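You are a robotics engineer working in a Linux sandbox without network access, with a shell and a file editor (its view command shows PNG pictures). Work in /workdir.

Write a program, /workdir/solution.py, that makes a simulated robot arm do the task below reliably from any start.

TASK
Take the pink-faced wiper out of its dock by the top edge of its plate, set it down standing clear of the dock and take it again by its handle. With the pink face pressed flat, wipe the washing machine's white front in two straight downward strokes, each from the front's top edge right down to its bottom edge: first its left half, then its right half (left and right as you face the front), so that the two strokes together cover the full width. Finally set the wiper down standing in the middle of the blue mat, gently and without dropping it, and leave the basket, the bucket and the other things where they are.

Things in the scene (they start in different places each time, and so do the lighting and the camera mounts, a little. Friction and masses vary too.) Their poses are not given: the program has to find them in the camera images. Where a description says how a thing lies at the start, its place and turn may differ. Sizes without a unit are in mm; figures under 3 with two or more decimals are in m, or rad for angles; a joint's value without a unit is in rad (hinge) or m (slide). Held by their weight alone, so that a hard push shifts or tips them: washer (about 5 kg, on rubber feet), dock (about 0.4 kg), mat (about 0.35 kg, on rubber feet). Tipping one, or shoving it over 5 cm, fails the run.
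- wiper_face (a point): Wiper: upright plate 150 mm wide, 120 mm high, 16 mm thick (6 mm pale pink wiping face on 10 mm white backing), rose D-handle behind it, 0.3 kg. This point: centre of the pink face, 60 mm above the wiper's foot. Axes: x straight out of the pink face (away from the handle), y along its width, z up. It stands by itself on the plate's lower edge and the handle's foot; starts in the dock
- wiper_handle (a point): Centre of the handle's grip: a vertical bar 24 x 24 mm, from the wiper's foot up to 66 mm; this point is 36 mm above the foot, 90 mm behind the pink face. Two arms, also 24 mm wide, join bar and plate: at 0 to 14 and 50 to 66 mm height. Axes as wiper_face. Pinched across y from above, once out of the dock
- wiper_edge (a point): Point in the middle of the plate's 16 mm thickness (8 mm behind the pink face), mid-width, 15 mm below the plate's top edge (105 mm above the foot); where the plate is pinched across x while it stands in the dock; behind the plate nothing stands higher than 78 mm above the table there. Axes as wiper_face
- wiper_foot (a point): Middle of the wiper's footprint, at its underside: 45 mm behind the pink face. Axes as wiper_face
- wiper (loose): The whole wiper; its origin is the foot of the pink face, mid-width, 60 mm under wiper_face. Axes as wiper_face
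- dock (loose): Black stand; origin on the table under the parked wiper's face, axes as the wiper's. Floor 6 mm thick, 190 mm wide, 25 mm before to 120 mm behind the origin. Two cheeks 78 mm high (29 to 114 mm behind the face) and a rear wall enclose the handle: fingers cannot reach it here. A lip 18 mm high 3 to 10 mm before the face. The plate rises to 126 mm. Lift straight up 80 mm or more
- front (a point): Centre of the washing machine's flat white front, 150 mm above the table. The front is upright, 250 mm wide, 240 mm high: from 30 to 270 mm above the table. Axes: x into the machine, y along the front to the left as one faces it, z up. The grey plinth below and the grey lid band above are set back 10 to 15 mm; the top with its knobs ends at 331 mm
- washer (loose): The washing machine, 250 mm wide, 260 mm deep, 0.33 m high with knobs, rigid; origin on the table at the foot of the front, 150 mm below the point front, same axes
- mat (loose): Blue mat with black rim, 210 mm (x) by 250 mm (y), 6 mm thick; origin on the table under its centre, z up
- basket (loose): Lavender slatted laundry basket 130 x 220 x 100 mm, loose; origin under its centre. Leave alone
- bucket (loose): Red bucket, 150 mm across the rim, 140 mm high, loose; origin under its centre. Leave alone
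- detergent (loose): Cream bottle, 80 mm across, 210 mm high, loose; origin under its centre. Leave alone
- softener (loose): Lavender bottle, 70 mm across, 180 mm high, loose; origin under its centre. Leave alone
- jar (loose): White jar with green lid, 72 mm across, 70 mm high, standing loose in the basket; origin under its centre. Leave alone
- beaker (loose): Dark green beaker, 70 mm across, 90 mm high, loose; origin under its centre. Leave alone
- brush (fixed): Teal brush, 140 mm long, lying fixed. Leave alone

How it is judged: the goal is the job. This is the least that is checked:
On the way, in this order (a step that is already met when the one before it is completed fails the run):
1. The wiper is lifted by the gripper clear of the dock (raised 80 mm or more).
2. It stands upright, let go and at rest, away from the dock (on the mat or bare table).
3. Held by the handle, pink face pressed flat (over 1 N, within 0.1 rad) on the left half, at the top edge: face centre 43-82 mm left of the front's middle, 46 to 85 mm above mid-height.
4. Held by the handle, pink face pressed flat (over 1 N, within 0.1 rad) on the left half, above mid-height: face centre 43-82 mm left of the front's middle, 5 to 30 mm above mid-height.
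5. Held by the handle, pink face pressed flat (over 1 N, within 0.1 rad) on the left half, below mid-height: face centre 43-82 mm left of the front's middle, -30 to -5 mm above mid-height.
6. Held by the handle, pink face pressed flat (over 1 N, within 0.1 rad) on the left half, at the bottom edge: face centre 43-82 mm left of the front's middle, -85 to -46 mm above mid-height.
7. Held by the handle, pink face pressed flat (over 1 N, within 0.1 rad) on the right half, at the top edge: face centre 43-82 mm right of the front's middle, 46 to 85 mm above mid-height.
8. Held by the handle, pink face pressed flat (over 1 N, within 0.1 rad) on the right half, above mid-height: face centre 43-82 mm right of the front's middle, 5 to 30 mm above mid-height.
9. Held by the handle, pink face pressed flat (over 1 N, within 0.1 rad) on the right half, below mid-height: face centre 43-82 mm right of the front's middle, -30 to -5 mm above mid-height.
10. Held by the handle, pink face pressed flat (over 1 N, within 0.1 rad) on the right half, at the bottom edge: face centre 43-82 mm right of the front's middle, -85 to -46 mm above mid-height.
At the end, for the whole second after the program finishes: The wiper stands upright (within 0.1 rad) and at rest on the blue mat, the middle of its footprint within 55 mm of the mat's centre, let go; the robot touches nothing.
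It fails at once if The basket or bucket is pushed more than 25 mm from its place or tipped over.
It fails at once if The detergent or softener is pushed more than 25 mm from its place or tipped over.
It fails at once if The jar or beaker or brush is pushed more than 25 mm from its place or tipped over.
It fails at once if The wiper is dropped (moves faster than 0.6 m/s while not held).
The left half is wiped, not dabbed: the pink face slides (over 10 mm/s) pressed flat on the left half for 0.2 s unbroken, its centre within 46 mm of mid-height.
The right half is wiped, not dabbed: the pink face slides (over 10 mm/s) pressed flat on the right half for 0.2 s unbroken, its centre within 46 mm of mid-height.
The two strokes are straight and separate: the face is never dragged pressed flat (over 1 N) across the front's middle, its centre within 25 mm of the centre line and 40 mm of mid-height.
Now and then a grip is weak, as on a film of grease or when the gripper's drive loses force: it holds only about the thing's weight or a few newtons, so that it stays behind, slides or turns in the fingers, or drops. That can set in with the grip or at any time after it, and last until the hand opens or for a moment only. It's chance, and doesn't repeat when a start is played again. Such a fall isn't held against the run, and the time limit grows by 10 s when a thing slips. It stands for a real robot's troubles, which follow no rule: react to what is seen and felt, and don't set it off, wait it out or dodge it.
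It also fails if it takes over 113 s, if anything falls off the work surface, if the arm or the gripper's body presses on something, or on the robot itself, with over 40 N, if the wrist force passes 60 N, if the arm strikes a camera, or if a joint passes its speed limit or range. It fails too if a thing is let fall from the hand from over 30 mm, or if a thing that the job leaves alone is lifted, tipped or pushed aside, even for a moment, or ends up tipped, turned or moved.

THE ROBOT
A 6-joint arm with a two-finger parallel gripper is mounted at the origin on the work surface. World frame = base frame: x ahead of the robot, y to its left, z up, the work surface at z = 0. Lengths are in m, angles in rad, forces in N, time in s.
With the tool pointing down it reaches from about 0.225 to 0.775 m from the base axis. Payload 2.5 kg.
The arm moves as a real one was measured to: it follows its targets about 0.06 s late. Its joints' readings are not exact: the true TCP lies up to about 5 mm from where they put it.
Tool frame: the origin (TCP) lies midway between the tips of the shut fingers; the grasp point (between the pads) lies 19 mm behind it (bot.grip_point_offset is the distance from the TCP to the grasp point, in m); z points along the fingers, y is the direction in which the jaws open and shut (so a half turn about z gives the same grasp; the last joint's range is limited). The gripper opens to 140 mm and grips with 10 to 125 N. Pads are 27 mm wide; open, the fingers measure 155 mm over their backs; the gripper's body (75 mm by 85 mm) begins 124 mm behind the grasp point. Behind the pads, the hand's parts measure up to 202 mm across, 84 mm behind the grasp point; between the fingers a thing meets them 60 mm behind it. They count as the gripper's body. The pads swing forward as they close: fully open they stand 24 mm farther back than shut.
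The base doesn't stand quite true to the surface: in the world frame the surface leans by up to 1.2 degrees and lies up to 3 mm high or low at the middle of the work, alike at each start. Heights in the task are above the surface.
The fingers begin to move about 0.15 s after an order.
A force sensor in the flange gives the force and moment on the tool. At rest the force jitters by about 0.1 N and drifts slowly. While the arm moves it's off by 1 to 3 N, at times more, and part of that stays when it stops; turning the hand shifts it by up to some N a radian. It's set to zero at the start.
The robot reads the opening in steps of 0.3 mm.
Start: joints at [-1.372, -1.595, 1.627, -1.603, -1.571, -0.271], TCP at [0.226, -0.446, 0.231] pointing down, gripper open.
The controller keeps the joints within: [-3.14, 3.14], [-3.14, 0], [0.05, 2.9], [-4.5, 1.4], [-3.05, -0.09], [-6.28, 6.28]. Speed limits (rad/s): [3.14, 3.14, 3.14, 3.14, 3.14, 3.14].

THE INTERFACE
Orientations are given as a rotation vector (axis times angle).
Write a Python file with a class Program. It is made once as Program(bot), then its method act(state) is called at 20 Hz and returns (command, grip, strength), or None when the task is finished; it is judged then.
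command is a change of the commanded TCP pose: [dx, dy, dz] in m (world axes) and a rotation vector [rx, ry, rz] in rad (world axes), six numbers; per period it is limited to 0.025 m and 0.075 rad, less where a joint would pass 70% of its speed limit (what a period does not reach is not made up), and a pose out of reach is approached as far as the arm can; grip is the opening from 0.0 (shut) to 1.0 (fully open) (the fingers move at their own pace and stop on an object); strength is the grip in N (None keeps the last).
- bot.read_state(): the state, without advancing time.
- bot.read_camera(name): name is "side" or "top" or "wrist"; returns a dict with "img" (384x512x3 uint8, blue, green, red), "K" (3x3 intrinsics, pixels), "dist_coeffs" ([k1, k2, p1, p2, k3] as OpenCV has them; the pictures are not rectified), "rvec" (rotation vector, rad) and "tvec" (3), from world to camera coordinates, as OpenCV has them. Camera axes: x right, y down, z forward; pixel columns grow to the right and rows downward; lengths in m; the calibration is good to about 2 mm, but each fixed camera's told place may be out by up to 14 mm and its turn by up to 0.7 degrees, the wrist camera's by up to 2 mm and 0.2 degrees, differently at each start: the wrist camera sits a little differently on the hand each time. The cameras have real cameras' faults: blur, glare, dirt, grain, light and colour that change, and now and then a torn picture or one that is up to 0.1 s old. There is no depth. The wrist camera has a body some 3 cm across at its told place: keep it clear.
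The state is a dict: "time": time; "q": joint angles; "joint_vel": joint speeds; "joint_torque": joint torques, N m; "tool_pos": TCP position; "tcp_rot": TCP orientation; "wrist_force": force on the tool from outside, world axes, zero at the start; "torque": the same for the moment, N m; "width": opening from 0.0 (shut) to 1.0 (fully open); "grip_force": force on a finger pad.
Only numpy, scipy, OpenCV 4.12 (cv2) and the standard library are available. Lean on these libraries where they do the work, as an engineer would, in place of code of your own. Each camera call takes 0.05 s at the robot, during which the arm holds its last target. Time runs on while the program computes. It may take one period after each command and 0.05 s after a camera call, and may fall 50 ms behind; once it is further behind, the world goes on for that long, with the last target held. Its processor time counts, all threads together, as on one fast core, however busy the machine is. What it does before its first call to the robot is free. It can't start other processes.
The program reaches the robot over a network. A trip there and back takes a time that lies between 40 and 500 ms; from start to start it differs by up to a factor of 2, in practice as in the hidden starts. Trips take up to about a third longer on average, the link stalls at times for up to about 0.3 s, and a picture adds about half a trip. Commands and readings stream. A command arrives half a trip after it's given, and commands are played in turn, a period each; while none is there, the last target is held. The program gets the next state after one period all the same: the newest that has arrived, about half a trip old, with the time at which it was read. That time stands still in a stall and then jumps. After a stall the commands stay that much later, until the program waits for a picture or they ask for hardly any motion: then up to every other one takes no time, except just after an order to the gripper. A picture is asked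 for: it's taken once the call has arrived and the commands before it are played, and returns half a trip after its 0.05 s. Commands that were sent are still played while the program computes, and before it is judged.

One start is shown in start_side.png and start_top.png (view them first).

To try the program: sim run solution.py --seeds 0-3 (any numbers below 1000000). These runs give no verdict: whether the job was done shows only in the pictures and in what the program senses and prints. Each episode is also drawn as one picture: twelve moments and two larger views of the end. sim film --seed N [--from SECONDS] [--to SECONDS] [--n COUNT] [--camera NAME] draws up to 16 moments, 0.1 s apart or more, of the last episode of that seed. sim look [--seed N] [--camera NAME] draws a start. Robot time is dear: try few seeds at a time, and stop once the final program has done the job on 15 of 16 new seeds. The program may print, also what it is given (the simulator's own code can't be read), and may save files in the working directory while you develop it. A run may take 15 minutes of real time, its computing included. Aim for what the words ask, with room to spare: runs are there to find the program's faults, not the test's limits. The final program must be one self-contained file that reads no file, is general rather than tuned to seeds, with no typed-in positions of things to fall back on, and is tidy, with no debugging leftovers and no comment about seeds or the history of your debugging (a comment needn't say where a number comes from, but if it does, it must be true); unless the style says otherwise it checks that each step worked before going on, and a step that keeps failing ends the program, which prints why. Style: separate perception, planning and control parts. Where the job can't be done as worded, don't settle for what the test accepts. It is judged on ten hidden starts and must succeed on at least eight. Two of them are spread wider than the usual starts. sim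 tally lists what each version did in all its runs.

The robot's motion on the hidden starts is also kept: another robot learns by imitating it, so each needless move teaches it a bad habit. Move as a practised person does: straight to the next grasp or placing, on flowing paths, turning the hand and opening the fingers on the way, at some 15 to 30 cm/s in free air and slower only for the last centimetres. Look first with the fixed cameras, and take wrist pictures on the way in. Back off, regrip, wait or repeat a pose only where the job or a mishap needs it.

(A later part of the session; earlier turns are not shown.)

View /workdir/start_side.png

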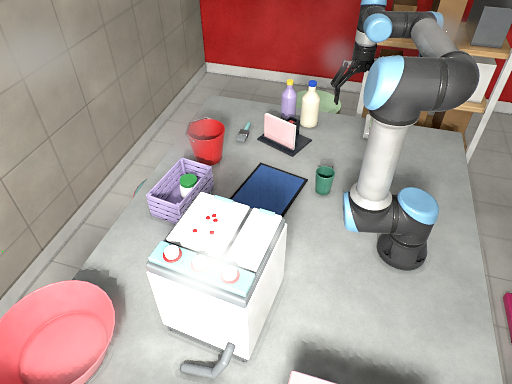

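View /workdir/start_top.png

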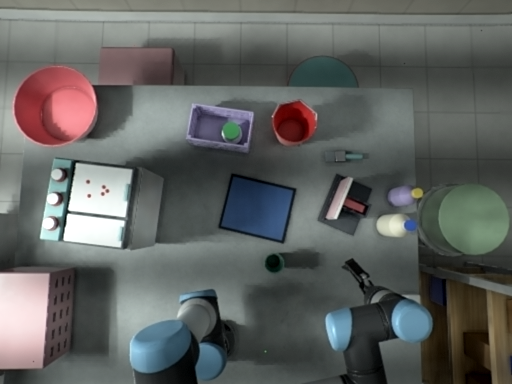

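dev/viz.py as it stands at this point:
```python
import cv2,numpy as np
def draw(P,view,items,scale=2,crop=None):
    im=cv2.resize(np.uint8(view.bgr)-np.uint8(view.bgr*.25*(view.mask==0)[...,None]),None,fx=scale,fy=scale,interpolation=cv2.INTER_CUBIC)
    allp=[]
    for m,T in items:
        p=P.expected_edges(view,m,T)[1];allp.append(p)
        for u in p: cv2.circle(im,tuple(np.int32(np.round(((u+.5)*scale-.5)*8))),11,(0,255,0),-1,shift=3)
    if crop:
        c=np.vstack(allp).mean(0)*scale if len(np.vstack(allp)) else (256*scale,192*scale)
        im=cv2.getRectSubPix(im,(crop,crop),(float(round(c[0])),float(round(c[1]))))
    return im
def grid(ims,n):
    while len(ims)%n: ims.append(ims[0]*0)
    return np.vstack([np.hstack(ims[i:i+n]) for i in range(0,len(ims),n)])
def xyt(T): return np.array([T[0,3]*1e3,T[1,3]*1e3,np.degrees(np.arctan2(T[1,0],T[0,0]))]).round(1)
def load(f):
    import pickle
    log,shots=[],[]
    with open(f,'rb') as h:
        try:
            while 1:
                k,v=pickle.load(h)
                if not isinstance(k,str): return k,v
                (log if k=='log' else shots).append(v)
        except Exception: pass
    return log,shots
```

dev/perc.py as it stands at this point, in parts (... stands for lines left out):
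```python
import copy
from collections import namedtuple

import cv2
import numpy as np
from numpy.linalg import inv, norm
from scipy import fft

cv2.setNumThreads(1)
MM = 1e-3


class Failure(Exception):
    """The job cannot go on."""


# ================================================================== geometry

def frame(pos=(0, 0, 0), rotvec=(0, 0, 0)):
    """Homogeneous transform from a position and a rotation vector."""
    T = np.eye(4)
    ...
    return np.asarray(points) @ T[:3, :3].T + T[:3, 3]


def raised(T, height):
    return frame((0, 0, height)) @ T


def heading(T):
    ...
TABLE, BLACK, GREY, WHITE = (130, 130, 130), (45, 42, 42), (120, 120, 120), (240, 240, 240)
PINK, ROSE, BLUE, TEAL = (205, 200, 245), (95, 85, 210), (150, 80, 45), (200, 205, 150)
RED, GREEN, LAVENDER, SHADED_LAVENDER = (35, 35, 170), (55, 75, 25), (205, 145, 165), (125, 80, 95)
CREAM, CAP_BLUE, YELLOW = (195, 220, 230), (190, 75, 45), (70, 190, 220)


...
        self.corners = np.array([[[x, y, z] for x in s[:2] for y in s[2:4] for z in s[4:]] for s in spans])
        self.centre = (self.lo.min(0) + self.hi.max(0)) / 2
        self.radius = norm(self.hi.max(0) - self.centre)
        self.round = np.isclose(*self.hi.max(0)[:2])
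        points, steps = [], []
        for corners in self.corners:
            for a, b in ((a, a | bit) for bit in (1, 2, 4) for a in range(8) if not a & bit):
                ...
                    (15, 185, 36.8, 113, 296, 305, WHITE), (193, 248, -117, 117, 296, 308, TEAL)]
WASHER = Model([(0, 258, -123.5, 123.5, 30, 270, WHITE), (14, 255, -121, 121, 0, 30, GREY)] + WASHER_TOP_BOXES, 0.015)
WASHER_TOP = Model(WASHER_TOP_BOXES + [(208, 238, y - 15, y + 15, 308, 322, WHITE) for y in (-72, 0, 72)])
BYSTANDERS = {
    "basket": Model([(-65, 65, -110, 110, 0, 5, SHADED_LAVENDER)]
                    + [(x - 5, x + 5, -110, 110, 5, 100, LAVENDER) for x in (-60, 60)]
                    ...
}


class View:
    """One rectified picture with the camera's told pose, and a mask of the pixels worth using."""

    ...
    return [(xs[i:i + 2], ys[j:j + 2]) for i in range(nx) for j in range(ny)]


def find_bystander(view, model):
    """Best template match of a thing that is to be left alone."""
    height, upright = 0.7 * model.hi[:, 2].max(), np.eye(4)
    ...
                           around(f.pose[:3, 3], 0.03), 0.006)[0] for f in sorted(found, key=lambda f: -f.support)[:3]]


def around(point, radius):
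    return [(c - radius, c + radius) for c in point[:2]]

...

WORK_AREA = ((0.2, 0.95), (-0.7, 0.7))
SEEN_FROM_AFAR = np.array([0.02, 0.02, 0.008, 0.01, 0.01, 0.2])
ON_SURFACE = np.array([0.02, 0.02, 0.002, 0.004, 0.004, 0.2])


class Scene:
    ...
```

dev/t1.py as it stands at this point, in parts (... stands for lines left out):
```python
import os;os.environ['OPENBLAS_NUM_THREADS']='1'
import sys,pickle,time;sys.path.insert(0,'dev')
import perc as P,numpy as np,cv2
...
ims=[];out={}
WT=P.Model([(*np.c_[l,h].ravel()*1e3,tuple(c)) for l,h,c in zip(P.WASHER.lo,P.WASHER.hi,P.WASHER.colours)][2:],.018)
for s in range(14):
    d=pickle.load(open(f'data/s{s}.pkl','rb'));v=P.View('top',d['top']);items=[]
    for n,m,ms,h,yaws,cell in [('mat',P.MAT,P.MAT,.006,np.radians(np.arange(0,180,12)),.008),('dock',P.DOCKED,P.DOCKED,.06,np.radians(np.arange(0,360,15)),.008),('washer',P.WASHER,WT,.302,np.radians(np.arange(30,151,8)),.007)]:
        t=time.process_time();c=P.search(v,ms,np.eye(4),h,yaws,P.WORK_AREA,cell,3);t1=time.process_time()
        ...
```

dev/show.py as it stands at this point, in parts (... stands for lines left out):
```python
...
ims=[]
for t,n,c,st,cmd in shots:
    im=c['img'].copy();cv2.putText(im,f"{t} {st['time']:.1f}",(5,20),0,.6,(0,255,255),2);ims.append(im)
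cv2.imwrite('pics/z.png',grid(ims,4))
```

```bash
cd /workdir; python3 - <<'E'
s=open('dev/perc.py').read()
a=s.index("def find_bystander");b=s.index("def around")
s=s[:a]+s[b:]
s=s.replace('''import copy
from''','''"""Wipe the washer's front with the wiper from the dock, then stand the wiper on the mat.

Perception fits box models to the edges in the pictures, planning picks grasps, resting places and
clear routes, control streams the motion and feels for contact. Program ties them together, and takes
each step from what was last seen and felt, so that a slip only leads to another look and another grasp.
"""
import copy
from''').replace("from scipy import fft\n","from scipy import fft\nfrom scipy.interpolate import BPoly\nfrom scipy.spatial.transform import Rotation\n")
s=s.replace('''MM = 1e-3
''','''MM = 1e-3
PERIOD = 0.05
UP = np.array([0.0, 0.0, 1.0])
''').replace('''    """The job cannot go on."""
''','''    """The job cannot go on."""


class Mishap(Exception):
    """A step went wrong in a way that can be put right."""
''')
s=s.replace('''def raised(T, height):
    return frame((0, 0, height)) @ T
''','''def shifted(T, offset):
    return frame(offset) @ T


def turn_between(A, B):
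    """Rotation vector, in world axes, from pose A to pose or poses B."""
    return Rotation.from_matrix(B[..., :3, :3] @ A[:3, :3].T).as_rotvec()


def turned_about(T, point, rotvec):
    return frame(point, rotvec) @ frame(-np.asarray(point)) @ T


def aligning(a, b):
    """Rotation vector of the least turn that takes direction a to direction b."""
    return Rotation.align_vectors(b, a)[0].as_rotvec()
''')
s=s.replace("        self.round = np.isclose(*self.hi.max(0)[:2])\n","")
a=s.index("BYSTANDERS = {");b=s.index("class View")
s=s[:a]+'''JAR = Model(drum(36, 0, 55, WHITE) + drum(34, 55, 75, LID_GREEN))
BASKET = Model([(-65, 65, -110, 110, 0, 5, SHADED_LAVENDER)]
               + [(x - 5, x + 5, -110, 110, 5, 100, LAVENDER) for x in (-60, 60)]
               + [(-55, 55, y - 5, y + 5, 5, 100, LAVENDER) for y in (-105, 105)])
BUCKET = Model(drum(58, 0, 70, RED) + drum(75, 70, 140, RED))
BEAKER = Model(drum(35, 0, 90, GREEN))
DETERGENT = Model(drum(40, 0, 150, CREAM) + drum(18, 150, 190, CREAM) + drum(16, 190, 210, CAP_BLUE))
SOFTENER = Model(drum(35, 0, 125, LAVENDER) + drum(16, 125, 160, LAVENDER) + drum(15, 160, 180, YELLOW))

FLOOR = 6 * MM  # thickness of the mat and of the dock's floor
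WIPER_MIDDLE = np.array([-45, 0, 60]) * MM


def wiper_corners(pose):
    return apply(pose, WIPER.corners.reshape(-1, 3))


def resting(down):
    """The wiper's pose, centred on a level floor, when it lies with one of its own directions pointing down."""
    pose = frame(rotvec=aligning(down, -UP))
    return shifted(pose, np.r_[-apply(pose, WIPER_MIDDLE)[:2], -wiper_corners(pose)[:, 2].min()])


UPRIGHT, FACE_DOWN = resting((0, 0, -1)), resting((1, 0, 0))
ON_SIDE = [resting((-63, y, 0)) for y in (-86, 86)]
OVERTURNED = [resting((-54, 0, 86)), resting((-1, 0, 0))]
PROPPED = [resting(down) for down in ((1, 0, -2), (3, 0, -2), (-1, 0, -2), (0, 1, -2), (0, -1, -2))]


'''+s[b:]
s=s.replace("CREAM, CAP_BLUE, YELLOW = (195, 220, 230), (190, 75, 45), (70, 190, 220)","CREAM, CAP_BLUE, YELLOW, LID_GREEN = (195, 220, 230), (190, 75, 45), (70, 190, 220), (85, 165, 60)")
s=s.replace('''ON_SURFACE = np.array([0.02, 0.02, 0.002, 0.004, 0.004, 0.2])
''','''ON_SURFACE = np.array([0.02, 0.02, 0.003, 0.004, 0.004, 0.2])
ANY_WAY = np.array([0.02, 0.02, 0.01, 0.15, 0.15, 0.2])
IN_FINGERS = np.array([0.008, 0.002, 0.008, 0.004, 0.15, 0.004])
TRUSTED = 0.45  # the least support at which a fit is believed
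''')
s+='''

def find_in_fixed_views(views, model, template, height, yaws):
    """A thing's fit in each fixed view. A view is searched throughout only if those before it showed nothing."""
    def look(view, area, yaws, count):
        found = search(view, template, np.eye(4), height, yaws, area, 0.009 if count > 1 else 0.006, count)
        return best_fit([fit(view, model, f.pose, SEEN_FROM_AFAR, (5, 3, 2)) for f in found
                         if f.support > 0.8 * found[0].support])

    for view in views:
        found = look(view, WORK_AREA, yaws, 3)
        if found.support > TRUSTED:
            nearby = around(apply(found.pose, template.centre), 0.045)
            return [found if other is view else look(other, nearby, [heading(found.pose)], 1) for other in views]
    return None


def find_round(view, model):
    """Best template match of an upright round thing."""
    def match(area, cell):
        return search(view, model, np.eye(4), 0.7 * model.hi[:, 2].max(), [0], area, cell)[0]

    rough = sorted((match(tile, 0.009) for tile in tiles(WORK_AREA, 2, 4)), key=lambda f: -f.support)
    return best_fit([match(around(f.pose[:3, 3], 0.025), 0.006) for f in rough[:2]])


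def find_basket(view):
    """Best template match of the basket, sought round the jar that stands in it."""
    jar = find_round(view, JAR)
    return search(view.behind(JAR, jar.pose), BASKET, np.eye(4), 0.08, turn_steps(9, 0, 180),
                  around(jar.pose[:3, 3], 0.07), 0.007)[0]


def survey(views):
    """The scene and the bystanders (model, pose or None) as the fixed cameras show them, or None."""
    scene = Scene()
    for name, model, template, height, yaws in (("washer", WASHER, WASHER_TOP, 0.302, turn_steps(10)),
                                                ("dock", DOCKED, DOCKED, 0.06, turn_steps(15)),
                                                ("mat", MAT, MAT, FLOOR, turn_steps(12, 0, 180))):
        fits = find_in_fixed_views(views, model, template, height, yaws)
        if fits is None:
            return None
        for view, found in zip(views, fits):
            if found.support > TRUSTED:
                scene.add(name, view, model, found.pose)
        views = [view.behind(model, (found if found.support > TRUSTED else best_fit(fits)).pose)
                 for view, found in zip(views, fits)]
    scene.adjust()
    views, bystanders = [scene.corrected(view) for view in views], []
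    for model, least in ((BUCKET, 0.5), (BASKET, 0.25), (DETERGENT, 0.33), (SOFTENER, 0.28), (BEAKER, 0.47)):
        matches = (find_basket(view) if model is BASKET else find_round(view, model) for view in views)
        pose = next((f.pose for f in matches if f.support > least), None)
        bystanders.append((model, pose))
        if pose is not None:
            views = [view.behind(model, pose) for view in views]
    return scene, bystanders


def refine_scene(scene, view, name, model, reaches):
    """Add what a wrist view shows of a thing whose place is roughly known."""
    found = fit(view, model, scene.pose(name), ON_SURFACE, reaches)
    if found.support > TRUSTED:
        scene.add(name, view, model, found.pose)
        scene.adjust()
    return found


def see_wiper_held(view, tool, held):
    """The wiper's pose in the fingers, where it can slide and turn between the pads."""
    pivot = tool @ inv(TIP)
    found = fit(view, WIPER, tool @ held, IN_FINGERS, (14, 8, 4, 2), pivot)
    if found.support < TRUSTED + 0.1:
        starts = [pivot @ frame((0, 0, slide), (0, angle, 0)) @ TIP @ held
                  for angle in turn_steps(12, -108, 109) for slide in (0, 0.022)]
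        rough = sorted((fit(view, WIPER, pose, IN_FINGERS, (20, 10, 5), pivot) for pose in starts), key=lambda f: -f.support)
        found = best_fit([found] + [fit(view, WIPER, f.pose, IN_FINGERS, (8, 4, 2), pivot) for f in rough[:4]])
    return Fit(found.support, inv(tool) @ found.pose)


def search_wiper(view, area, surface):
    """The wiper's pose, however it has come to rest in an area; the likelier ways to lie are tried first."""
    found = Fit(0, None)
    for rests in ([UPRIGHT, FACE_DOWN], ON_SIDE + OVERTURNED, PROPPED):
        fits = [found]
        for rest in rests:
            rest = shifted(rest, (0, 0, apply(surface, (np.mean(area[0]), np.mean(area[1]), FLOOR / 2))[2]))
            for rough in search(view, WIPER, rest, 0.07, turn_steps(15), area, 0.007, 2):
                yaw = turn_between(rest, rough.pose)[2]
                near = search(view, WIPER, rest, 0.07, yaw + turn_steps(7, -14, 15),
                              around(apply(rough.pose, WIPER.centre), 0.04), 0.005)[0]
                fits.append(fit(view, WIPER, near.pose, ANY_WAY, (12, 8, 5, 3, 2)))
        found = best_fit(fits)
        if found.support > TRUSTED + 0.2:
            break
    return found
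'''
open('dev/a_perc.py','w').write(s)
E
cat > dev/b_plan.py <<'E'


# ================================================================== planning

TIP = frame((0, 0, 0.0188))  # from the grasp point to the TCP
MAX_LEAN = np.radians(58)
MARGIN = 0.012
HOVER = 0.11

Grasp = namedtuple("Grasp", "tool thickness strength")


def grasp_at(point_mm, approach, jaws, thickness_mm, strength):
    """A grasp in the wiper's frame: the fingers point along approach and shut along jaws."""
    pose = frame(np.array(point_mm) * MM)
    pose[:3, :3] = np.c_[np.cross(jaws, approach), jaws, approach]
    return Grasp(pose @ TIP, thickness_mm * MM, strength)


def handle_grasp(degrees, side=1):
    """Across the handle's bar, the hand leaning back from the plate; side 1 has the camera toward the plate."""
    angle = np.radians(degrees)
    return grasp_at((-90, 0, 36), (np.sin(angle), 0, -np.cos(angle)), (0, -side, 0), 24, 80)


def plate_grasp(y, z, degrees, side=1, strength=80):
    """Across the plate, the hand leaning toward the plate's left."""
    angle = np.radians(degrees)
    return grasp_at((-8, y, z), (0, -np.sin(angle), -np.cos(angle)), (-side, 0, 0), 16, strength)


# Leaning back keeps the camera clear of the washer and shows it the whole wiper.
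BY_HANDLE = handle_grasp(17)
BY_EDGE = [plate_grasp(0, 105, 0, side, 40) for side in (1, -1)]
GRASPS = (BY_EDGE + [handle_grasp(angle, side) for angle in (17, 35, 52, 70, 90, 110, 130, 160, 190) for side in (1, -1)]
          + [plate_grasp(way * y, z, way * angle, side) for way in (1, -1) for side in (1, -1)
             for y, z, angle in ((50, 98, 45), (52, 95, 54), (57, 60, 90), (52, 25, 130))])


def opening_for(grasp):
    return grasp.thickness + 0.038


def lean(tools):
    return np.arccos(np.clip(-tools[..., 2, 2], -1, 1))


def backed_off(tool, distance):
    return tool @ frame((0, 0, -distance))


def hand_spheres(opening):
    """Spheres (x, y, z, radius) in the tool frame round the fingers, the gripper's body and, last, the camera."""
    finger = [(opening / 2 + 0.005, z, 0.013) for z in (-0.013, -0.035, -0.057)]
    finger += [(opening / 2 + 0.014, -0.08, 0.016)] + [(0.043 + 0.27 * opening, z, 0.02) for z in (-0.105, -0.135)]
    return np.array([(0, side * y, z, r) for y, z, r in finger for side in (-1, 1)]
                    + [(0, 0, -0.18, 0.05), (0, 0, -0.23, 0.05), (0.081, 0, -0.225, 0.025)])


def arm_spheres(tools):
    """Centres and radii of spheres along the wrist and forearm, and how far each pose lies inside the arm's reach."""
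    axis = tools[:, :3, 2]
    wrist = tools[:, :3, 3] - 0.3434 * axis
    radius = norm(wrist[:, :2], axis=1)
    pan = np.arctan2(wrist[:, 1], wrist[:, 0]) - np.arcsin(np.minimum(0.1333 / radius, 1))
    out = np.c_[np.cos(pan), np.sin(pan), 0 * pan]
    left = np.cross(UP, out)
    link = np.cross(left, axis)
    bend = norm(link, axis=1)
    knuckle = wrist + 0.0997 * link / (bend[:, None] + 1e-9)
    ahead, above = np.sum(knuckle * out, 1), knuckle[:, 2] - 0.1625
    span = np.hypot(ahead, above)
    lift = np.arctan2(above, ahead) + np.arccos(np.minimum((0.425 ** 2 + span ** 2 - 0.3922 ** 2) / (0.85 * span), 1))
    elbow = 0.425 * np.cos(lift)[:, None] * out + (0.1625 + 0.425 * np.sin(lift))[:, None] * UP
    forearm = knuckle - 0.126 * left
    centres = [wrist + 0.06 * axis, wrist, knuckle, (knuckle + forearm) / 2]
    centres += [forearm + share * (elbow - forearm) for share in (0, 0.2, 0.4, 0.6, 0.8)]
    slack = np.min([0.81 - span, span - 0.24, radius - 0.19, 0.2 * (bend - 0.4)], 0)
    return np.stack(centres, 1), np.array([0.045, 0.06, 0.055] + [0.05] * 6), slack


class Block:
    """An obstacle: a box, optionally with its upright edges rounded."""

    def __init__(self, pose, lo, hi, rounding=0.0, growth=0.0):
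        self.inverse = inv(pose @ frame(np.add(lo, hi) / 2))
        self.half = np.subtract(hi, lo) / 2 - (rounding, rounding, 0)
        self.rounding, self.growth = rounding, growth

    def distance(self, points):
        d = np.abs(apply(self.inverse, points)) - self.half
        flat = norm(np.maximum(d[..., :2], 0), axis=-1) + np.minimum(d[..., :2].max(-1), 0) - self.rounding
        inside = np.minimum(np.maximum(flat, d[..., 2]), 0)
        return np.hypot(np.maximum(flat, 0), np.maximum(d[..., 2], 0)) + inside - self.growth


class Path:
    """Tool poses along a curve, the hand turning about one axis by a share of rotvec at each point."""

    TURN_RATE = 1.2

    def __init__(self, start, points, rotvec, shares):
        keep = np.r_[True, norm(np.diff(points, axis=0), axis=1) + np.diff(shares) * norm(rotvec) > 1e-9]
        self.start, self.points, self.rotvec, self.shares = start, points[keep], rotvec, shares[keep]

    @classmethod
    def straight(cls, start, goal):
        shares = np.linspace(0, 1, 60)
        return cls(start, np.linspace(start[:3, 3], goal[:3, 3], 60), turn_between(start, goal), shares)

    @classmethod
    def arc(cls, start, goal, rotvec, leave, arrive, lift):
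        """Straight along leave, then over an arc that lift makes higher, then straight down arrive to the goal."""
        a, b = start[:3, 3] + leave, goal[:3, 3] + arrive
        c, d = (p + min(0.04, 0.25 * norm(b - a)) * v / (norm(v) + 1e-9) for p, v in ((a, leave), (b, arrive)))
        controls = np.array([a, c, c + (d - c) / 5 + lift * UP, d + (c - d) / 5 + lift * UP, d, b])
        t = np.linspace(0, 1, 80)
        points = np.vstack([np.linspace(start[:3, 3], a, 20), BPoly(controls[:, None], [0, 1])(t),
                            np.linspace(b, goal[:3, 3], 20)])
        return cls(start, points, rotvec, np.r_[np.zeros(20), t * t * (3 - 2 * t), np.ones(20)])

    def poses(self, at):
        """Poses at fractional point numbers."""
        numbers = np.arange(len(self.points))
        poses = np.tile(np.eye(4), (len(at), 1, 1))
        turns = Rotation.from_rotvec(np.outer(np.interp(at, numbers, self.shares), self.rotvec))
        poses[:, :3, :3] = turns.as_matrix() @ self.start[:3, :3]
        poses[:, :3, 3] = np.array([np.interp(at, numbers, c) for c in self.points.T]).T
        return poses

    def timed(self, speed=0.28, acceleration=0.8):
        """One pose a period, from rest to rest, slowing down for tight bends."""
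        if len(self.points) < 3:
            return []
        turn_rate = self.TURN_RATE * (1 if lean(self.poses([0, len(self.points)])).max() < 0.5 else 0.7)
        steps = np.diff(np.c_[self.points, self.shares * norm(self.rotvec) * speed / turn_rate], axis=0)
        lengths = norm(steps, axis=1)
        way = np.r_[0, np.cumsum(lengths)]
        bends = norm(np.diff(steps / lengths[:, None], axis=0), axis=1) / (lengths[1:] + lengths[:-1]) * 2
        squares = np.r_[0, np.clip(1.5 * acceleration / (bends + 1e-9), 0.03 ** 2, speed ** 2), 0]
        gain = 2 * acceleration * way
        squares = np.minimum(np.minimum.accumulate(squares - gain) + gain,
                             np.minimum.accumulate((squares + gain)[::-1])[::-1] - gain)
        speeds = np.sqrt(np.maximum(squares, 0))
        times = np.r_[0, np.cumsum(2 * lengths / (speeds[1:] + speeds[:-1]))]
        progress = np.interp(np.arange(-1, times[-1] / PERIOD + 3) * PERIOD, times, way)
        progress = np.convolve(progress, np.ones(3) / 3, "valid")
        return self.poses(np.interp(progress, way, np.arange(len(way))))


class Planner:
    """Chooses grasps, resting places and routes that keep the robot and the wiper clear of everything else."""

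    STROKE_OFFSET, STROKE_TOP, STROKE_BOTTOM = 0.060, 0.160, 0.020  # of the wiper's origin, on the washer

    def __init__(self, scene, bystanders):
        self.scene = scene
        self.bystanders = [Block(pose, model.lo.min(0), model.hi.max(0), 0 if model is BASKET else model.hi[:, 0].max(), 0.012)
                           for model, pose in bystanders if pose is not None]
        self.unseen_height = max([0] + [model.hi[:, 2].max() for model, pose in bystanders if pose is None])

    def blocks(self):
        washer, dock = self.scene.pose("washer"), self.scene.pose("dock")
        return self.bystanders + [
            Block(washer, (0, -0.125, 0), (0.26, 0.125, 0.31)), Block(washer, (0.2, -0.1, 0), (0.25, 0.1, 0.331)),
            Block(dock, (-0.12, -0.026, 0), (-0.029, 0.026, 0.078)), Block(dock, (0.003, -0.08, 0), (0.01, 0.08, 0.018)),
            Block(np.eye(4), (-0.16, -0.16, 0), (0.16, 0.16, 0.24), 0.16)]

    def height(self, points):
        return apply(inv(self.scene.surface), points)[..., 2]

    def crowding(self, tools, opening, held=None, wiper=None):
        """For each tool pose, by how much it falls short of the margin, with the wiper held or lying at a pose."""
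        hand = hand_spheres(opening)
        on_hand = np.einsum("nij,kj->nki", tools[:, :3, :3], hand[:, :3]) + tools[:, None, :3, 3]
        on_arm, arm_radii, slack = arm_spheres(tools)
        centres, radii = np.concatenate([on_hand, on_arm], 1), np.r_[hand[:, 3], arm_radii]
        gaps = [slack, (self.height(centres) - radii).min(1) + 0.004,
                (norm(on_arm[:, 3:] - on_hand[:, -1:], axis=2) - arm_radii[3:]).min(1) - hand[-1, 3] + 0.01]
        if wiper is not None:
            gaps += [(Block(wiper, lo, hi).distance(centres) - radii).min(1) + 0.006 for lo, hi in zip(WIPER.lo, WIPER.hi)]
        if held is not None:
            outline = np.vstack([wiper_corners(held), apply(held, WIPER.points[::9])])
            on_wiper = np.einsum("nij,kj->nki", tools[:, :3, :3], outline) + tools[:, None, :3, 3]
            gaps.append(self.height(on_wiper).min(1) - FLOOR + MARGIN)
            centres, radii = np.concatenate([centres, on_wiper], 1), np.r_[radii, np.zeros(len(outline))]
        gaps += [(block.distance(centres) - radii).min(1) for block in self.blocks()]
        return np.maximum(MARGIN - np.array(gaps), 0).sum(0)

    def pose_cost(self, tools, opening=0.06):
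        """How awkward each tool pose is; infinite if it cannot be taken."""
        cost, possible = np.full(len(tools), np.inf), lean(tools) < MAX_LEAN
        if possible.any():
            crowding = self.crowding(tools[possible], opening)
            cost[possible] = np.where(crowding < 1.2 * MARGIN, 60 * crowding + 0.3 * lean(tools[possible]) ** 2, np.inf)
        return cost

    def route(self, start, goal, leave, arrive, opening, wrist_angle, held=None, wiper=None):
        """The lowest arc from start to goal that stays clear."""
        rotvec = turn_between(start, goal)
        if norm(rotvec) > 1.5 and abs(wrist_angle - rotvec[2]) > 5.0:
            rotvec *= 1 - 2 * np.pi / norm(rotvec)
        far = norm((goal - start)[:2, 3]) > 0.15
        best, least = None, np.inf
        for lift in np.arange(0, 0.4, 0.03):
            path = Path.arc(start, goal, rotvec, np.asarray(leave, float), np.asarray(arrive, float), lift)
            tools = path.poses(np.linspace(0, len(path.points) - 1, 48))
            crowding = self.crowding(tools, opening, held, wiper)
            if far and self.unseen_height:
                lowest = tools[:, 2, 3] - (0 if held is None else start[2, 3] - wiper_corners(start @ held)[:, 2].min())
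                between = np.minimum(*(norm(tools[:, :2, 3] - end[:2, 3], axis=1) for end in (start, goal))) > 0.05
                crowding += 0.3 * between * np.maximum(self.unseen_height + MARGIN - lowest, 0)
            cost = 1000 * np.sum(crowding[1:] * norm(np.diff(tools[:, :3, 3], axis=0), axis=1)) + 0.1 * lift
            if cost < least:
                best, least = path, cost
            if least < 0.1 * (lift + 0.03):
                break
        return best

    def on_mat(self, rest, yaw):
        """The wiper lying in the middle of the mat, turned by yaw from facing the washer."""
        mat = self.scene.pose("mat")
        return mat @ frame((0, 0, FLOOR), (0, 0, heading(self.scene.pose("washer")) + yaw - heading(mat))) @ rest

    def places(self, to_wipe):
        """Ways to lay the wiper on the mat, the work left after each, and the cost of each grasp at each."""
        ways = [(rest, yaw) for rest in [UPRIGHT, FACE_DOWN] + ON_SIDE for yaw in turn_steps(30, -180, 180)]
        poses = np.array([self.on_mat(*way) for way in ways])
        tools = poses[:, None] @ np.array([g.tool for g in GRASPS])
        costs = self.pose_cost(tools.reshape(-1, 4, 4)).reshape(len(ways), -1)
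        left = np.array([np.inf if rest is not UPRIGHT else 0.6 * abs(yaw) * to_wipe for rest, yaw in ways])
        left += to_wipe * np.minimum(self.pose_cost(poses @ BY_HANDLE.tool), 10)
        for _ in range(2):
            left = np.minimum(left, 2 + (costs + (costs + left[:, None]).min(0)).min(1))
        return poses, left, costs

    def can_take(self, wiper, grasp):
        tool = wiper @ grasp.tool
        return np.isfinite(self.pose_cost(np.array([tool, backed_off(tool, HOVER)]), opening_for(grasp))).all()

    def choose_grasp(self, wiper, hand, to_wipe, allowed):
        """The grasp that leads to the wiper standing on the mat with the least work."""
        poses, left, costs = self.places(to_wipe)
        tools = wiper @ np.array([g.tool for g in GRASPS])
        total = self.pose_cost(tools) + self.pose_cost(backed_off(tools, HOVER)) + 0.3 * norm(turn_between(hand, tools), axis=1)
        total += (costs + (left + 0.3 * norm(turn_between(wiper, poses), axis=1))[:, None]).min(0)
        total[[not any(g is a for a in allowed) for g in GRASPS]] = np.inf
        if not np.isfinite(total.min()):
            raise Mishap("the wiper lies where no grasp fits")
        return GRASPS[total.argmin()]

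    def choose_place(self, hand, held, to_wipe):
        """Where on the mat, and which way up, to put the wiper as it is held now."""
        poses, left, _ = self.places(to_wipe)
        total = self.pose_cost(poses @ inv(held)) + left + 0.3 * norm(turn_between(hand @ held, poses), axis=1)
        if not np.isfinite(total.min()):
            raise Failure("there is no way to put the wiper down as it is held")
        return poses[total.argmin()]

    def lookout(self, hand, spot):
        """A pose near the hand's from which the wrist camera sees a spot on the surface ahead of the fingers."""
        level = turned_about(hand, hand[:3, 3], aligning(hand[:3, 2], -UP)) if lean(hand) > 0.4 else hand
        tools = []
        for yaw in turn_steps(45, -180, 180):
            tool = frame(rotvec=(0, 0, yaw)) @ level
            sight = tool[:3, :3] @ (-0.1, 0, 1)
            for height in (0.44, 0.52, 0.6):
                camera = np.r_[spot[:2], 0.05] + sight * (height - 0.05) / sight[2]
                tools.append(shifted(tool, camera - apply(tool, hand_spheres(0)[-1, :3])))
        tools = np.array(tools)
        cost = 60 * self.crowding(tools, 0.06) + 0.3 * norm(turn_between(hand, tools), axis=1) + 2 * tools[:, 2, 3]
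        return tools[cost.argmin()]

    def on_front(self, side, height, depth):
        """The wiper square to the front's left (side 1) or right half, its face depth past the front."""
        return self.scene.pose("washer") @ frame((depth, side * self.STROKE_OFFSET, height))

    def off_front(self, wiper):
        """The shift that takes the wiper clear of the front, if it is close to it."""
        washer = self.scene.pose("washer")
        corners = wiper_corners(inv(washer) @ wiper)
        facing = np.abs(corners[:, 1]).min() < 0.14 and corners[:, 0].max() < 0.05
        return -washer[:3, 0] * facing * np.clip(corners[:, 0].max() + 0.014, 0, 0.02)

    def floor_under(self, wiper):
        """Height above the surface of what the wiper would come down on."""
        corners = wiper_corners(wiper)
        on_mat = (np.abs(apply(inv(self.scene.pose("mat")), corners)[:, :2]) < MAT.hi[1, :2]).all(1).any()
        return FLOOR if on_mat or self.in_dock(wiper) else 0.0

    def in_dock(self, wiper):
        relative = inv(self.scene.pose("dock")) @ wiper
        return norm(relative[:2, 3]) < 0.015 and relative[2, 3] < 0.085 and norm(turn_between(np.eye(4), relative)) < 0.3

    def stands(self, wiper):
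        return wiper[:3, 2] @ self.scene.surface[:3, 2] > np.cos(0.07) and self.height(wiper[:3, 3]) < 0.02

    def put_away(self, wiper):
        return self.stands(wiper) and norm(apply(inv(self.scene.pose("mat")) @ wiper, WIPER_MIDDLE)[:2]) < 0.03
E
cat > dev/c_ctrl.py <<'E'


# =================================================================== control

FULL_OPENING = 0.14


class Arm:
    """Streams commands. Its generator methods yield one command a period."""

    def __init__(self, bot):
        self.bot, self.state = bot, bot.read_state()
        self.target = self.pose
        self.opening, self.strength = FULL_OPENING, 40

    @property
    def pose(self):
        return frame(self.state["tool_pos"], self.state["tcp_rot"])

    @property
    def width(self):
        return self.state["width"] * FULL_OPENING

    @property
    def wrench(self):
        return np.r_[self.state["wrist_force"], self.state["torque"]]

    def grips(self, grasp):
        return abs(self.width - grasp.thickness) < 0.007

    def grips_firmly(self, grasp):
        return self.grips(grasp) and self.state["grip_force"] > 0.7 * grasp.strength

    def command(self, pose):
        change = np.r_[pose[:3, 3] - self.target[:3, 3], turn_between(self.target, pose)]
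        self.target = pose
        return change, self.opening / FULL_OPENING, self.strength

    def hold(self, periods):
        for _ in range(periods):
            yield self.command(self.target)

    def follow(self, poses, trouble=lambda: None):
        """Play a timed path; brake and raise a Mishap on a knock or as soon as trouble names something."""
        force = self.state["wrist_force"]
        for k, pose in enumerate(poses):
            reason = "the hand met something" if norm(self.state["wrist_force"] - force) > 30 else trouble()
            if reason:
                step = self.target[:3, 3] - poses[max(k - 2, 0)][:3, 3] if k else np.zeros(3)
                for share in (0.6, 0.25):
                    yield self.command(shifted(self.target, share * step))
                raise Mishap(reason)
            yield self.command(pose)

    def look(self, camera="wrist"):
        """A picture with the arm at rest."""
        yield from self.hold(2)
        shot = self.bot.read_camera(camera)
        self.state = self.bot.read_state()
        if norm((self.pose - self.target)[:3, 3]) > 0.012 or norm(turn_between(self.pose, self.target)) > 0.05:
            self.target = self.pose
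        return View(camera, shot, self.width)

    def close(self, grasp):
        self.opening, self.strength = 0.0, grasp.strength
        deadline = self.state["time"] + 1.6
        while not self.grips_firmly(grasp):
            if self.state["time"] > deadline or self.width < grasp.thickness / 2:
                raise Mishap("the fingers got no firm hold of the wiper")
            yield self.command(self.target)

    def touch(self, goal, direction, doubt, beyond, lead, trouble):
        """Move along direction to the contact expected at goal, creeping from doubt before it to beyond past it.

        The target never runs more than lead ahead of the measured pose there, which bounds the force however
        late the readings come. Returns the force read just before contact, or None if nothing was touched.
        """
        def progress(pose):
            return (pose - goal)[:3, 3] @ direction

        rest, quiet = self.wrench, [self.state["wrist_force"]]
        start = shifted(goal, direction * max(-doubt, progress(self.target)))
        approach = list(Path.straight(self.target, start).timed(0.15, 0.6))
        while approach or progress(self.pose) < beyond - 0.0005:
            change = self.wrench - rest
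            push, twist = -change[:3] @ direction, norm(change[3:])
            if push > 8 or (push > 3.5 and twist > 0.25):
                return np.median(quiet[-8:], 0)
            if twist < 0.15:
                quiet.append(self.state["wrist_force"])
            if trouble():
                raise Mishap(trouble())
            if approach:
                yield self.command(approach.pop(0))
            else:
                limit = min(max(progress(self.pose) + lead, lead - doubt), beyond)
                step = np.clip(limit - progress(self.target), 0, 0.008 * PERIOD)
                yield self.command(shifted(self.target, step * direction))
        return None


class Front:
    """Running estimate (a Kalman filter) of how deep the front lies at each height, from position and force."""

    STIFFNESS, BEYOND_TCP = 5500, 15000  # N/m, from the commanded and from the measured pose

    def __init__(self, height, depth):
        self.origin = height
        self.line, self.covariance = np.array([depth, 0.0]), np.diag([0.0005 ** 2, 0.006 ** 2])

    def depth(self, height):
        return self.line @ (1, height - self.origin)

    def update(self, height, depth, force):
        felt = depth - force / self.BEYOND_TCP if force > 1.5 else max(depth, self.depth(height)) + 0.0004
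        row = np.array([1, height - self.origin])
        self.covariance[0, 0] += 0.00005 ** 2
        gain = self.covariance @ row / (row @ self.covariance @ row + 0.0002 ** 2)
        self.line = self.line + gain * (felt - self.depth(height))
        self.covariance -= np.outer(gain, row @ self.covariance)


def stroke(arm, washer, held, bias, bottom, trouble):
    """From first contact, press the face on the front and slide it straight down. Returns the front's depth."""
    press, least = 8.0, 2.0

    def on_washer(tool):
        """Height and depth of the face, taking the hand's turn as commanded."""
        place = apply(inv(washer), tool[:3, 3] + start[:3, :3] @ held[:3, 3])
        return place[2], place[0]

    def force():
        return (bias - arm.state["wrist_force"]) @ washer[:3, 0]

    start = arm.target
    top, start_depth = on_washer(start)
    contact = on_washer(arm.pose)[1] - force() / Front.BEYOND_TCP
    front = Front(top, contact)
    slide = Path.straight(np.eye(4), frame((0, 0, bottom - top))).timed(0.08, 0.25)[:, 2, 3]
    read_at, light = None, 0
    for drop in np.r_[0, 0, slide, np.full(20, slide[-1])]:
        height, depth = on_washer(arm.pose)
        if arm.state["time"] != read_at:
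            read_at = arm.state["time"]
            front.update(height, depth, force())
            light = light + 1 if force() < least else 0
        if trouble():
            raise Mishap(trouble())
        if light > 2 or abs(front.depth(height) - contact) > 0.004:
            raise Mishap("the face did not stay pressed flat on the front")
        if drop == slide[-1] and height < bottom + 0.008:
            return contact
        now = on_washer(arm.target)[1]
        wanted = now + np.clip(front.depth(top + drop) + press / Front.STIFFNESS - now, -0.001, 0.0004)
        yield arm.command(shifted(start, washer[:3, :3] @ (wanted - start_depth, 0, drop)))
    raise Mishap("the stroke did not reach the bottom edge")


# ====================================================================== task

class Program:
    MAX_MISHAPS = 8
    STANDOFF = 0.036  # the wiper comes no nearer to the front or the mat before its place in the fingers is checked
    DOCK_LIFT = 0.10

    def __init__(self, bot):
        self.arm = Arm(bot)
        self.scene = self.planner = None
        self.wiper = None  # its pose in the world when last seen or let go
        self.grasp = self.held = None  # while it is held: the grasp, and its pose in the tool frame
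        self.leave = np.zeros(3)  # the straight move that takes the hand clear before it goes elsewhere
        self.halves = [1, -1]  # still to wipe: left, right
        self.front_depth = None  # where the front was felt, relative to where it was seen
        self.undocked = self.lost = self.just_seen = self.distrusted = False
        self.script = self.run()

    def act(self, state):
        if state["time"] >= self.arm.state["time"]:
            self.arm.state = state
        try:
            return next(self.script, None)
        except Failure as reason:
            print("Giving up:", reason)
            return None

    def run(self):
        self.look_around()
        step = self.next_step
        for _ in range(self.MAX_MISHAPS + 1):
            try:
                while self.halves or self.grasp or not (self.just_seen and self.planner.put_away(self.wiper)):
                    yield from step()
                    step = self.next_step
                print("Done: both halves wiped, the wiper stands on the mat.")
                return
            except Mishap as reason:
                print(f"At {self.arm.state['time']:.1f} s: {reason}.")
                step = self.take_stock
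        raise Failure("too many mishaps")

    def next_step(self):
        if self.lost:
            return self.find_wiper()
        if self.grasp is None:
            return self.pick_up()
        if self.halves and self.fit_to_wipe():
            return self.wipe(self.halves[0])
        return self.set_down()

    # ---- looking

    def look_around(self):
        for _ in range(3):
            found = survey([View(name, self.arm.bot.read_camera(name)) for name in ("top", "side")])
            if found:
                self.scene, self.planner = found[0], Planner(*found)
                self.wiper = self.scene.pose("dock") @ frame((0, 0, FLOOR))
                return
        raise Failure("the fixed cameras do not show the washer, the docked wiper and the mat")

    def check_wiper(self):
        """Measure the lying wiper with the wrist camera, and what else that shows of the dock or the mat."""
        for _ in range(2):
            view = yield from self.arm.look()
            if not self.undocked and self.planner.in_dock(self.wiper):
                docked = refine_scene(self.scene, view, "dock", DOCKED, (24, 12, 6, 3, 2))
                self.wiper = docked.pose @ frame((0, 0, FLOOR)) if docked.support > TRUSTED else self.wiper
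            found = fit(view, WIPER, self.wiper, ON_SURFACE, (10, 5, 3, 2))
            if found.support < TRUSTED + 0.15:
                tilted = fit(view, WIPER, found.pose, ANY_WAY, (10, 5, 3, 2))
                found = tilted if tilted.support > found.support + 0.1 else found
            if found.support > TRUSTED:
                self.wiper, self.just_seen = found.pose, True
                if self.halves and self.undocked:
                    refine_scene(self.scene, view.behind(WIPER, self.wiper), "mat", MAT, (8, 4, 2))
                return
        raise Mishap("the wiper is not where it was expected")

    def check_held(self):
        """Measure the wiper's place in the fingers."""
        for _ in range(2):
            view = yield from self.arm.look()
            if not self.arm.grips(self.grasp):
                raise Mishap("the wiper has left the fingers")
            found = see_wiper_held(view, self.arm.pose, self.held)
            if found.support > TRUSTED:
                self.held = found.pose
                return view.behind(WIPER, self.arm.pose @ self.held)
        raise Mishap("the wiper cannot be made out in the fingers")

    def find_wiper(self):
        """Look for the wiper where it was lost, and with the fixed cameras if it is not there."""
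        spot = apply(self.wiper, WIPER_MIDDLE)
        self.arm.opening = opening_for(BY_HANDLE)
        for camera in ("top", "side", None):
            yield from self.move(self.planner.lookout(self.arm.target, spot))
            view = yield from self.arm.look()
            docked = fit(view, WIPER, self.scene.pose("dock") @ frame((0, 0, FLOOR)), ON_SURFACE, (10, 5, 3, 2))
            found = docked if docked.support > TRUSTED + 0.15 else best_fit([docked, search_wiper(view, around(spot, 0.15), self.scene.surface)])
            if found.support > TRUSTED:
                self.wiper, self.lost, self.just_seen = found.pose, False, True
                return
            if camera:
                view = self.scene.corrected((yield from self.arm.look(camera)))
                spot = apply(search_wiper(view, around(spot, 0.3), self.scene.surface).pose, WIPER_MIDDLE)
        raise Failure("the wiper cannot be found")

    def take_stock(self):
        """After a mishap: see whether the wiper is still held, and how."""
        if self.grasp and self.arm.grips(self.grasp):
            yield from self.check_held()
            self.distrusted |= not self.arm.grips_firmly(self.grasp)
            wiper = self.arm.target @ self.held
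            low = self.planner.height(wiper_corners(wiper)).min() < 0.06 and self.distrusted
            if self.planner.in_dock(wiper) or low:
                yield from self.lower()
        else:
            if self.grasp:
                self.wiper = self.arm.pose @ self.held
            self.grasp, self.lost, self.just_seen = None, True, False
            self.leave = -self.arm.target[:3, 2] * np.clip(0.16 - self.arm.target[2, 3], 0, 0.1)

    # ---- moving

    def slipping(self):
        if not self.arm.grips(self.grasp):
            return "the wiper has left the fingers"
        if not (self.distrusted or self.arm.grips_firmly(self.grasp)):
            return "the grip has gone weak"
        return None

    def move(self, goal, arrive=(0, 0, 0)):
        start, leave, self.leave = self.arm.target, self.leave, np.zeros(3)
        wrist_angle = self.arm.state["q"][5]
        if self.grasp:
            leave = leave + self.planner.off_front(start @ self.held)
            path = self.planner.route(start, goal, leave, arrive, self.grasp.thickness, wrist_angle, held=self.held)
            yield from self.arm.follow(path.timed(0.25, 0.7), self.carrying)
        else:
            path = self.planner.route(start, goal, leave, arrive, self.arm.opening, wrist_angle,
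                                      wiper=None if self.lost else self.wiper)
            yield from self.arm.follow(path.timed())

    def carrying(self):
        reason = self.slipping()
        self.undocked |= not reason and self.planner.height((self.arm.pose @ self.held)[:3, 3]) > FLOOR + self.DOCK_LIFT
        return reason

    def pick_up(self):
        """Take the wiper: by the handle if it stands free, else so that it can be stood on the mat."""
        if self.undocked and self.planner.stands(self.wiper) and self.planner.can_take(self.wiper, BY_HANDLE):
            grasp = BY_HANDLE
        else:
            allowed = BY_EDGE if self.planner.in_dock(self.wiper) else GRASPS
            grasp = self.planner.choose_grasp(self.wiper, self.arm.target, bool(self.halves), allowed)
        self.arm.opening = opening_for(grasp)
        tool = self.wiper @ grasp.tool
        hover = backed_off(tool, HOVER)
        if not self.just_seen or norm(turn_between(self.arm.target, tool)) > 0.5:
            yield from self.move(hover)
            yield from self.check_wiper()
            if norm(turn_between(tool, self.wiper @ grasp.tool)) > 0.25 or (not self.halves and self.planner.put_away(self.wiper)):
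                return
            tool = self.wiper @ grasp.tool
        self.just_seen = False
        yield from self.move(tool, arrive=-0.07 * tool[:3, 2])
        yield from self.arm.close(grasp)
        self.grasp, self.held, self.distrusted = grasp, inv(grasp.tool), False
        near_dock = norm((self.wiper - self.scene.pose("dock"))[:2, 3]) < 0.15
        self.leave = self.scene.surface[:3, 2] * (self.DOCK_LIFT if near_dock or not self.undocked else 0.012)

    def fit_to_wipe(self):
        change = inv(BY_HANDLE.tool @ self.held)
        return (self.undocked and self.grasp is BY_HANDLE and not self.distrusted
                and -0.25 < turn_between(np.eye(4), change)[1] < 0.1
                and norm(apply(change, (-0.09, 0, 0.036)) - (-0.09, 0, 0.036)) < 0.012)

    def wipe(self, side):
        planner, arm = self.planner, self.arm
        yield from self.move(planner.on_front(side, planner.STROKE_TOP, -self.STANDOFF) @ inv(self.held))
        yield from self.check_held()
        if not self.fit_to_wipe():
            return
        washer = self.scene.pose("washer")
        depth, doubt = (0.0, 0.007) if self.front_depth is None else (self.front_depth, 0.0035)
        goal = planner.on_front(side, planner.STROKE_TOP, depth) @ inv(self.held)
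        try:
            bias = yield from arm.touch(goal, washer[:3, 0], doubt, 0.014, 0.002, self.slipping)
            if bias is None:
                raise Mishap("the face found nothing to press on")
            self.front_depth = yield from stroke(arm, washer, self.held, bias, planner.STROKE_BOTTOM, self.slipping)
        except Mishap:
            # The front keeps a loosely held wiper from swinging down, so it is brought down along it.
            self.distrusted = True
            drop = apply(inv(washer) @ arm.target, self.held[:3, 3])[2] - 0.05
            if arm.grips(self.grasp) and drop > 0:
                goal = shifted(arm.target, washer[:3, :3] @ (-0.003, 0, -drop))
                yield from arm.follow(Path.straight(arm.target, goal).timed(0.15, 0.5), self.slipping)
            raise
        self.halves.pop(0)

    def set_down(self):
        """Carry the wiper to the middle of the mat and put it down."""
        place = self.planner.choose_place(self.arm.target, self.held, bool(self.halves))
        yield from self.move(shifted(place @ inv(self.held), self.STANDOFF * UP), arrive=0.005 * UP)
        view = yield from self.check_held()
        refine_scene(self.scene, view, "mat", MAT, (14, 8, 4, 2))
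        askew = norm(turn_between(place, self.arm.target @ self.held)) > 0.25
        if askew and not self.distrusted:
            self.distrusted = True
            raise Mishap("the wiper has turned in the fingers")
        yield from self.lower(self.scene.pose("mat")[:3, 3])

    def lower(self, centre=None):
        """Bring the wiper down until it is felt to rest, over centre or where it is, and let go."""
        arm, normal = self.arm, self.scene.surface[:3, 2]
        wiper, pivot = arm.target @ self.held, apply(arm.target, -TIP[:3, 3])
        tilts = [aligning(wiper[:3, :3] @ rest[2, :3], normal) for rest in [UPRIGHT, FACE_DOWN] + ON_SIDE]
        tilt = min(tilts, key=lambda t: norm(t) - 0.2 * (t is tilts[0]))
        settled = turned_about(wiper, pivot, tilt)
        wiper = settled if norm(tilt) < 0.25 else wiper
        floor = self.planner.floor_under(wiper)
        gap, gap_settled = (self.planner.height(wiper_corners(pose)).min() - floor for pose in (wiper, settled))
        offset = -gap * normal
        if centre is not None:
            offset[:2] = (centre - apply(wiper, WIPER_MIDDLE))[:2]
        goal = shifted(wiper, offset) @ inv(self.held)
        yield from arm.touch(goal, -normal, 0.004, max(gap_settled - gap, 0) + 0.006, 0.0015, self.slipping)
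        arm.opening = opening_for(self.grasp)
        yield arm.command(shifted(arm.target, normal * max((arm.pose - arm.target)[:3, 3] @ normal, 0)))
        yield from arm.hold(4)
        self.wiper = turned_about(arm.target @ self.held, apply(arm.target, -TIP[:3, 3]), tilt * (norm(tilt) >= 0.25))
        self.leave = -arm.target[:3, 2] * (0.045 if self.grasp.thickness < 0.02 else 0.06)
        self.grasp, self.just_seen = None, False
E
cat > dev/dbg.py <<'E'

import pickle as _pk, os as _os, time as _time
_f='data/r%d.pkl'%_os.getpid();_fh=open(_f,'wb');print('FILE',_f)
_P=Program;_tag=['']
def _w(k,v): _pk.dump((k,v),_fh);_fh.flush()
def _xyz(T): return '(%.1f %.1f %.1f | h%.1f tilt%.1f)'%(*(T[:3,3]*1e3),np.degrees(heading(T)),np.degrees(np.arccos(min(1,T[2,2]))))
class _Bot:
    def __init__(s,b,p): s.b=b;s.p=p
    def read_state(s): return s.b.read_state()
    def read_camera(s,n):
        c=s.b.read_camera(n);_w('shot',(_tag[0],n,c,s.b.read_state(),s.p.arm.target,dict(wiper=s.p.wiper,held=s.p.held if s.p.grasp else None)));return c
def _wrap(cls,name,after=None):
    f=getattr(cls,name)
    def g(s,*a,**k):
        _tag[0]=name;r=yield from f(s,*a,**k)
        if after: after(s,a,r)
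        return r
    setattr(cls,name,g)
def _t(s): return '%5.1f'%getattr(s,'arm',s).state['time']
_sup=[]
_fit=fit
def fit(view,model,*a,**k):
    r=_fit(view,model,*a,**k);_sup.append(r.support);return r
def _s():
    r=' '.join('%.2f'%x for x in (_sup if len(_sup)<7 else [len(_sup)]+sorted(_sup)[::-1][:6]));_sup.clear();return r
for _n in('pick_up','wipe','set_down','take_stock'):_wrap(_P,_n)
_wrap(_P,'check_wiper',lambda s,a,r:print(_t(s),'wiper',_xyz(s.wiper),_s()))
_wrap(_P,'find_wiper',lambda s,a,r:print(_t(s),'FOUND',_xyz(s.wiper),_s()))
_wrap(_P,'check_held',lambda s,a,r:print(_t(s),'held',_xyz(s.grasp.tool@s.held),_s()))
_wrap(_P,'lower')
_wrap(Arm,'close')
_wrap(Arm,'touch',lambda s,a,r:print(_t(s),'touch',r is not None,'at %.1f mm'%((s.pose-a[0])[:3,3]@a[1]*1e3),_s()))
_stroke=stroke
def stroke(arm,washer,held,bias,*a):
    _tag[0]='stroke';F=[];g=_stroke(arm,washer,held,bias,*a)
    try:
        while 1:
            F.append((bias-arm.state['wrist_force'])@washer[:3,0]);yield next(g)
    except StopIteration as e:
        print(_t(arm),'stroke depth %.1f F min %.1f mean %.1f max %.1f'%(e.value*1e3,min(F),np.mean(F),max(F)));return e.value
class Program(_P):
    def __init__(s,bot):
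        super().__init__(bot);s.arm.bot=_Bot(bot,s)
    def look_around(s):
        super().look_around();print('survey',[(n,_xyz(s.scene.pose(n))) for n in('washer','dock','mat')],'unseen',s.planner.unseen_height,_s())
    def act(s,st):
        r=super().act(st);_w('log',(_tag[0],st,s.arm.target,s.arm.opening))
        if r is None and s.scene: _w('log',('end',st,s.arm.target,{n:s.scene.pose(n) for n in('washer','dock','mat')}))
        return r
E
cat > dev/run.sh <<'E'
#!/bin/bash
# usage: run.sh seeds [extra dev file]
cd /workdir
cat solution.py dev/dbg.py $2 > dev/try.py
sim run dev/try.py --seeds $1 > dev/out.txt 2>&1
awk '/^seed/{s=$2; sub(":","",s)} /FILE/{print "mv",$2,"data/r" s ".pk"}' dev/out.txt | sh
cat dev/out.txt >> dev/all.txt
grep -v -e FILE -e 'printed:' -e 'drawn' dev/out.txt | sed 's/peaks (forces.*limit)//'
E
chmod +x dev/run.sh; cat dev/a_perc.py dev/b_plan.py dev/c_ctrl.py > solution.py
cat > dev/t5.py <<'E'
import os;os.environ['OPENBLAS_NUM_THREADS']='1'
import sys,pickle,time;sys.path[:0]=['dev','.']
import solution as P,numpy as np,cv2
from viz import *
np.set_printoptions(precision=2,suppress=True,linewidth=200)
ims=[]
for s in range(14):
    d=pickle.load(open(f'data/s{s}.pkl','rb'));t=time.process_time();V=[P.View(c,d[c]) for c in('top','side')]
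    sc,by=P.survey(V);t1=time.process_time();pl=P.Planner(sc,by);v=sc.corrected(V[0]);im=np.uint8(cv2.resize(v.bgr,None,fx=1.5,fy=1.5))
    for m,T in by:
        if T is not None: cv2.polylines(im,[cv2.convexHull(np.int32(1.5*v.project(P.apply(T,m.corners.reshape(-1,3)))))],True,(0,255,255))
    ims.append(im[70:450,50:690])
    W=sc.pose('dock')@P.frame((0,0,.006));H=P.frame(d['state']['tool_pos'],d['state']['tcp_rot'])
    g=pl.choose_grasp(W,H,True,P.BY_EDGE);t2=time.process_time();held=P.inv(g.tool);place=pl.choose_place(W@g.tool,held,True);hh=P.inv(P.BY_HANDLE.tool)
    o=[];z=np.zeros(3);up=P.UP
    for a,b,l,ar,op,k in [(H,P.backed_off(W@g.tool,.11),z,z,.054,dict(wiper=W)),(W@g.tool,P.shifted(place@g.tool,.036*up),.1*up,.005*up,.016,dict(held=held)),
        (place@g.tool,P.backed_off(place@P.BY_HANDLE.tool,.11),.045*up,z,.062,dict(wiper=place)),(place@P.BY_HANDLE.tool,pl.on_front(1,.16,-.036)@P.BY_HANDLE.tool,.012*up,z,.024,dict(held=hh)),
        (pl.on_front(1,.02,0)@P.BY_HANDLE.tool,pl.on_front(-1,.16,-.036)@P.BY_HANDLE.tool,pl.off_front(pl.on_front(1,.02,0)),z,.024,dict(held=hh)),
        (pl.on_front(-1,.02,0)@P.BY_HANDLE.tool,P.shifted(place@P.BY_HANDLE.tool,.036*up),pl.off_front(pl.on_front(1,.02,0)),.005*up,.024,dict(held=hh))]:
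        t3=time.process_time();T=pl.route(a,b,l,ar,op,0,**k).timed();o.append('%.2fs z%.0f c%.0f %.0fms|'%(len(T)*.05,T[:,2,3].max()*1e3,pl.crowding(T,op,**k)[len(T)//4:].max()*1e3,(time.process_time()-t3)*1e3))
    print(s,len(sc.sightings),pl.unseen_height,'%.2f %.2f'%(t1-t,t2-t1),g is P.BY_EDGE[0],'%.0f'%np.degrees(P.heading(place)-P.heading(sc.pose('washer'))),pl.can_take(place,P.BY_HANDLE),*o)
cv2.imwrite('pics/z.png',grid(ims,3))
E
python3 dev/t5.py
```

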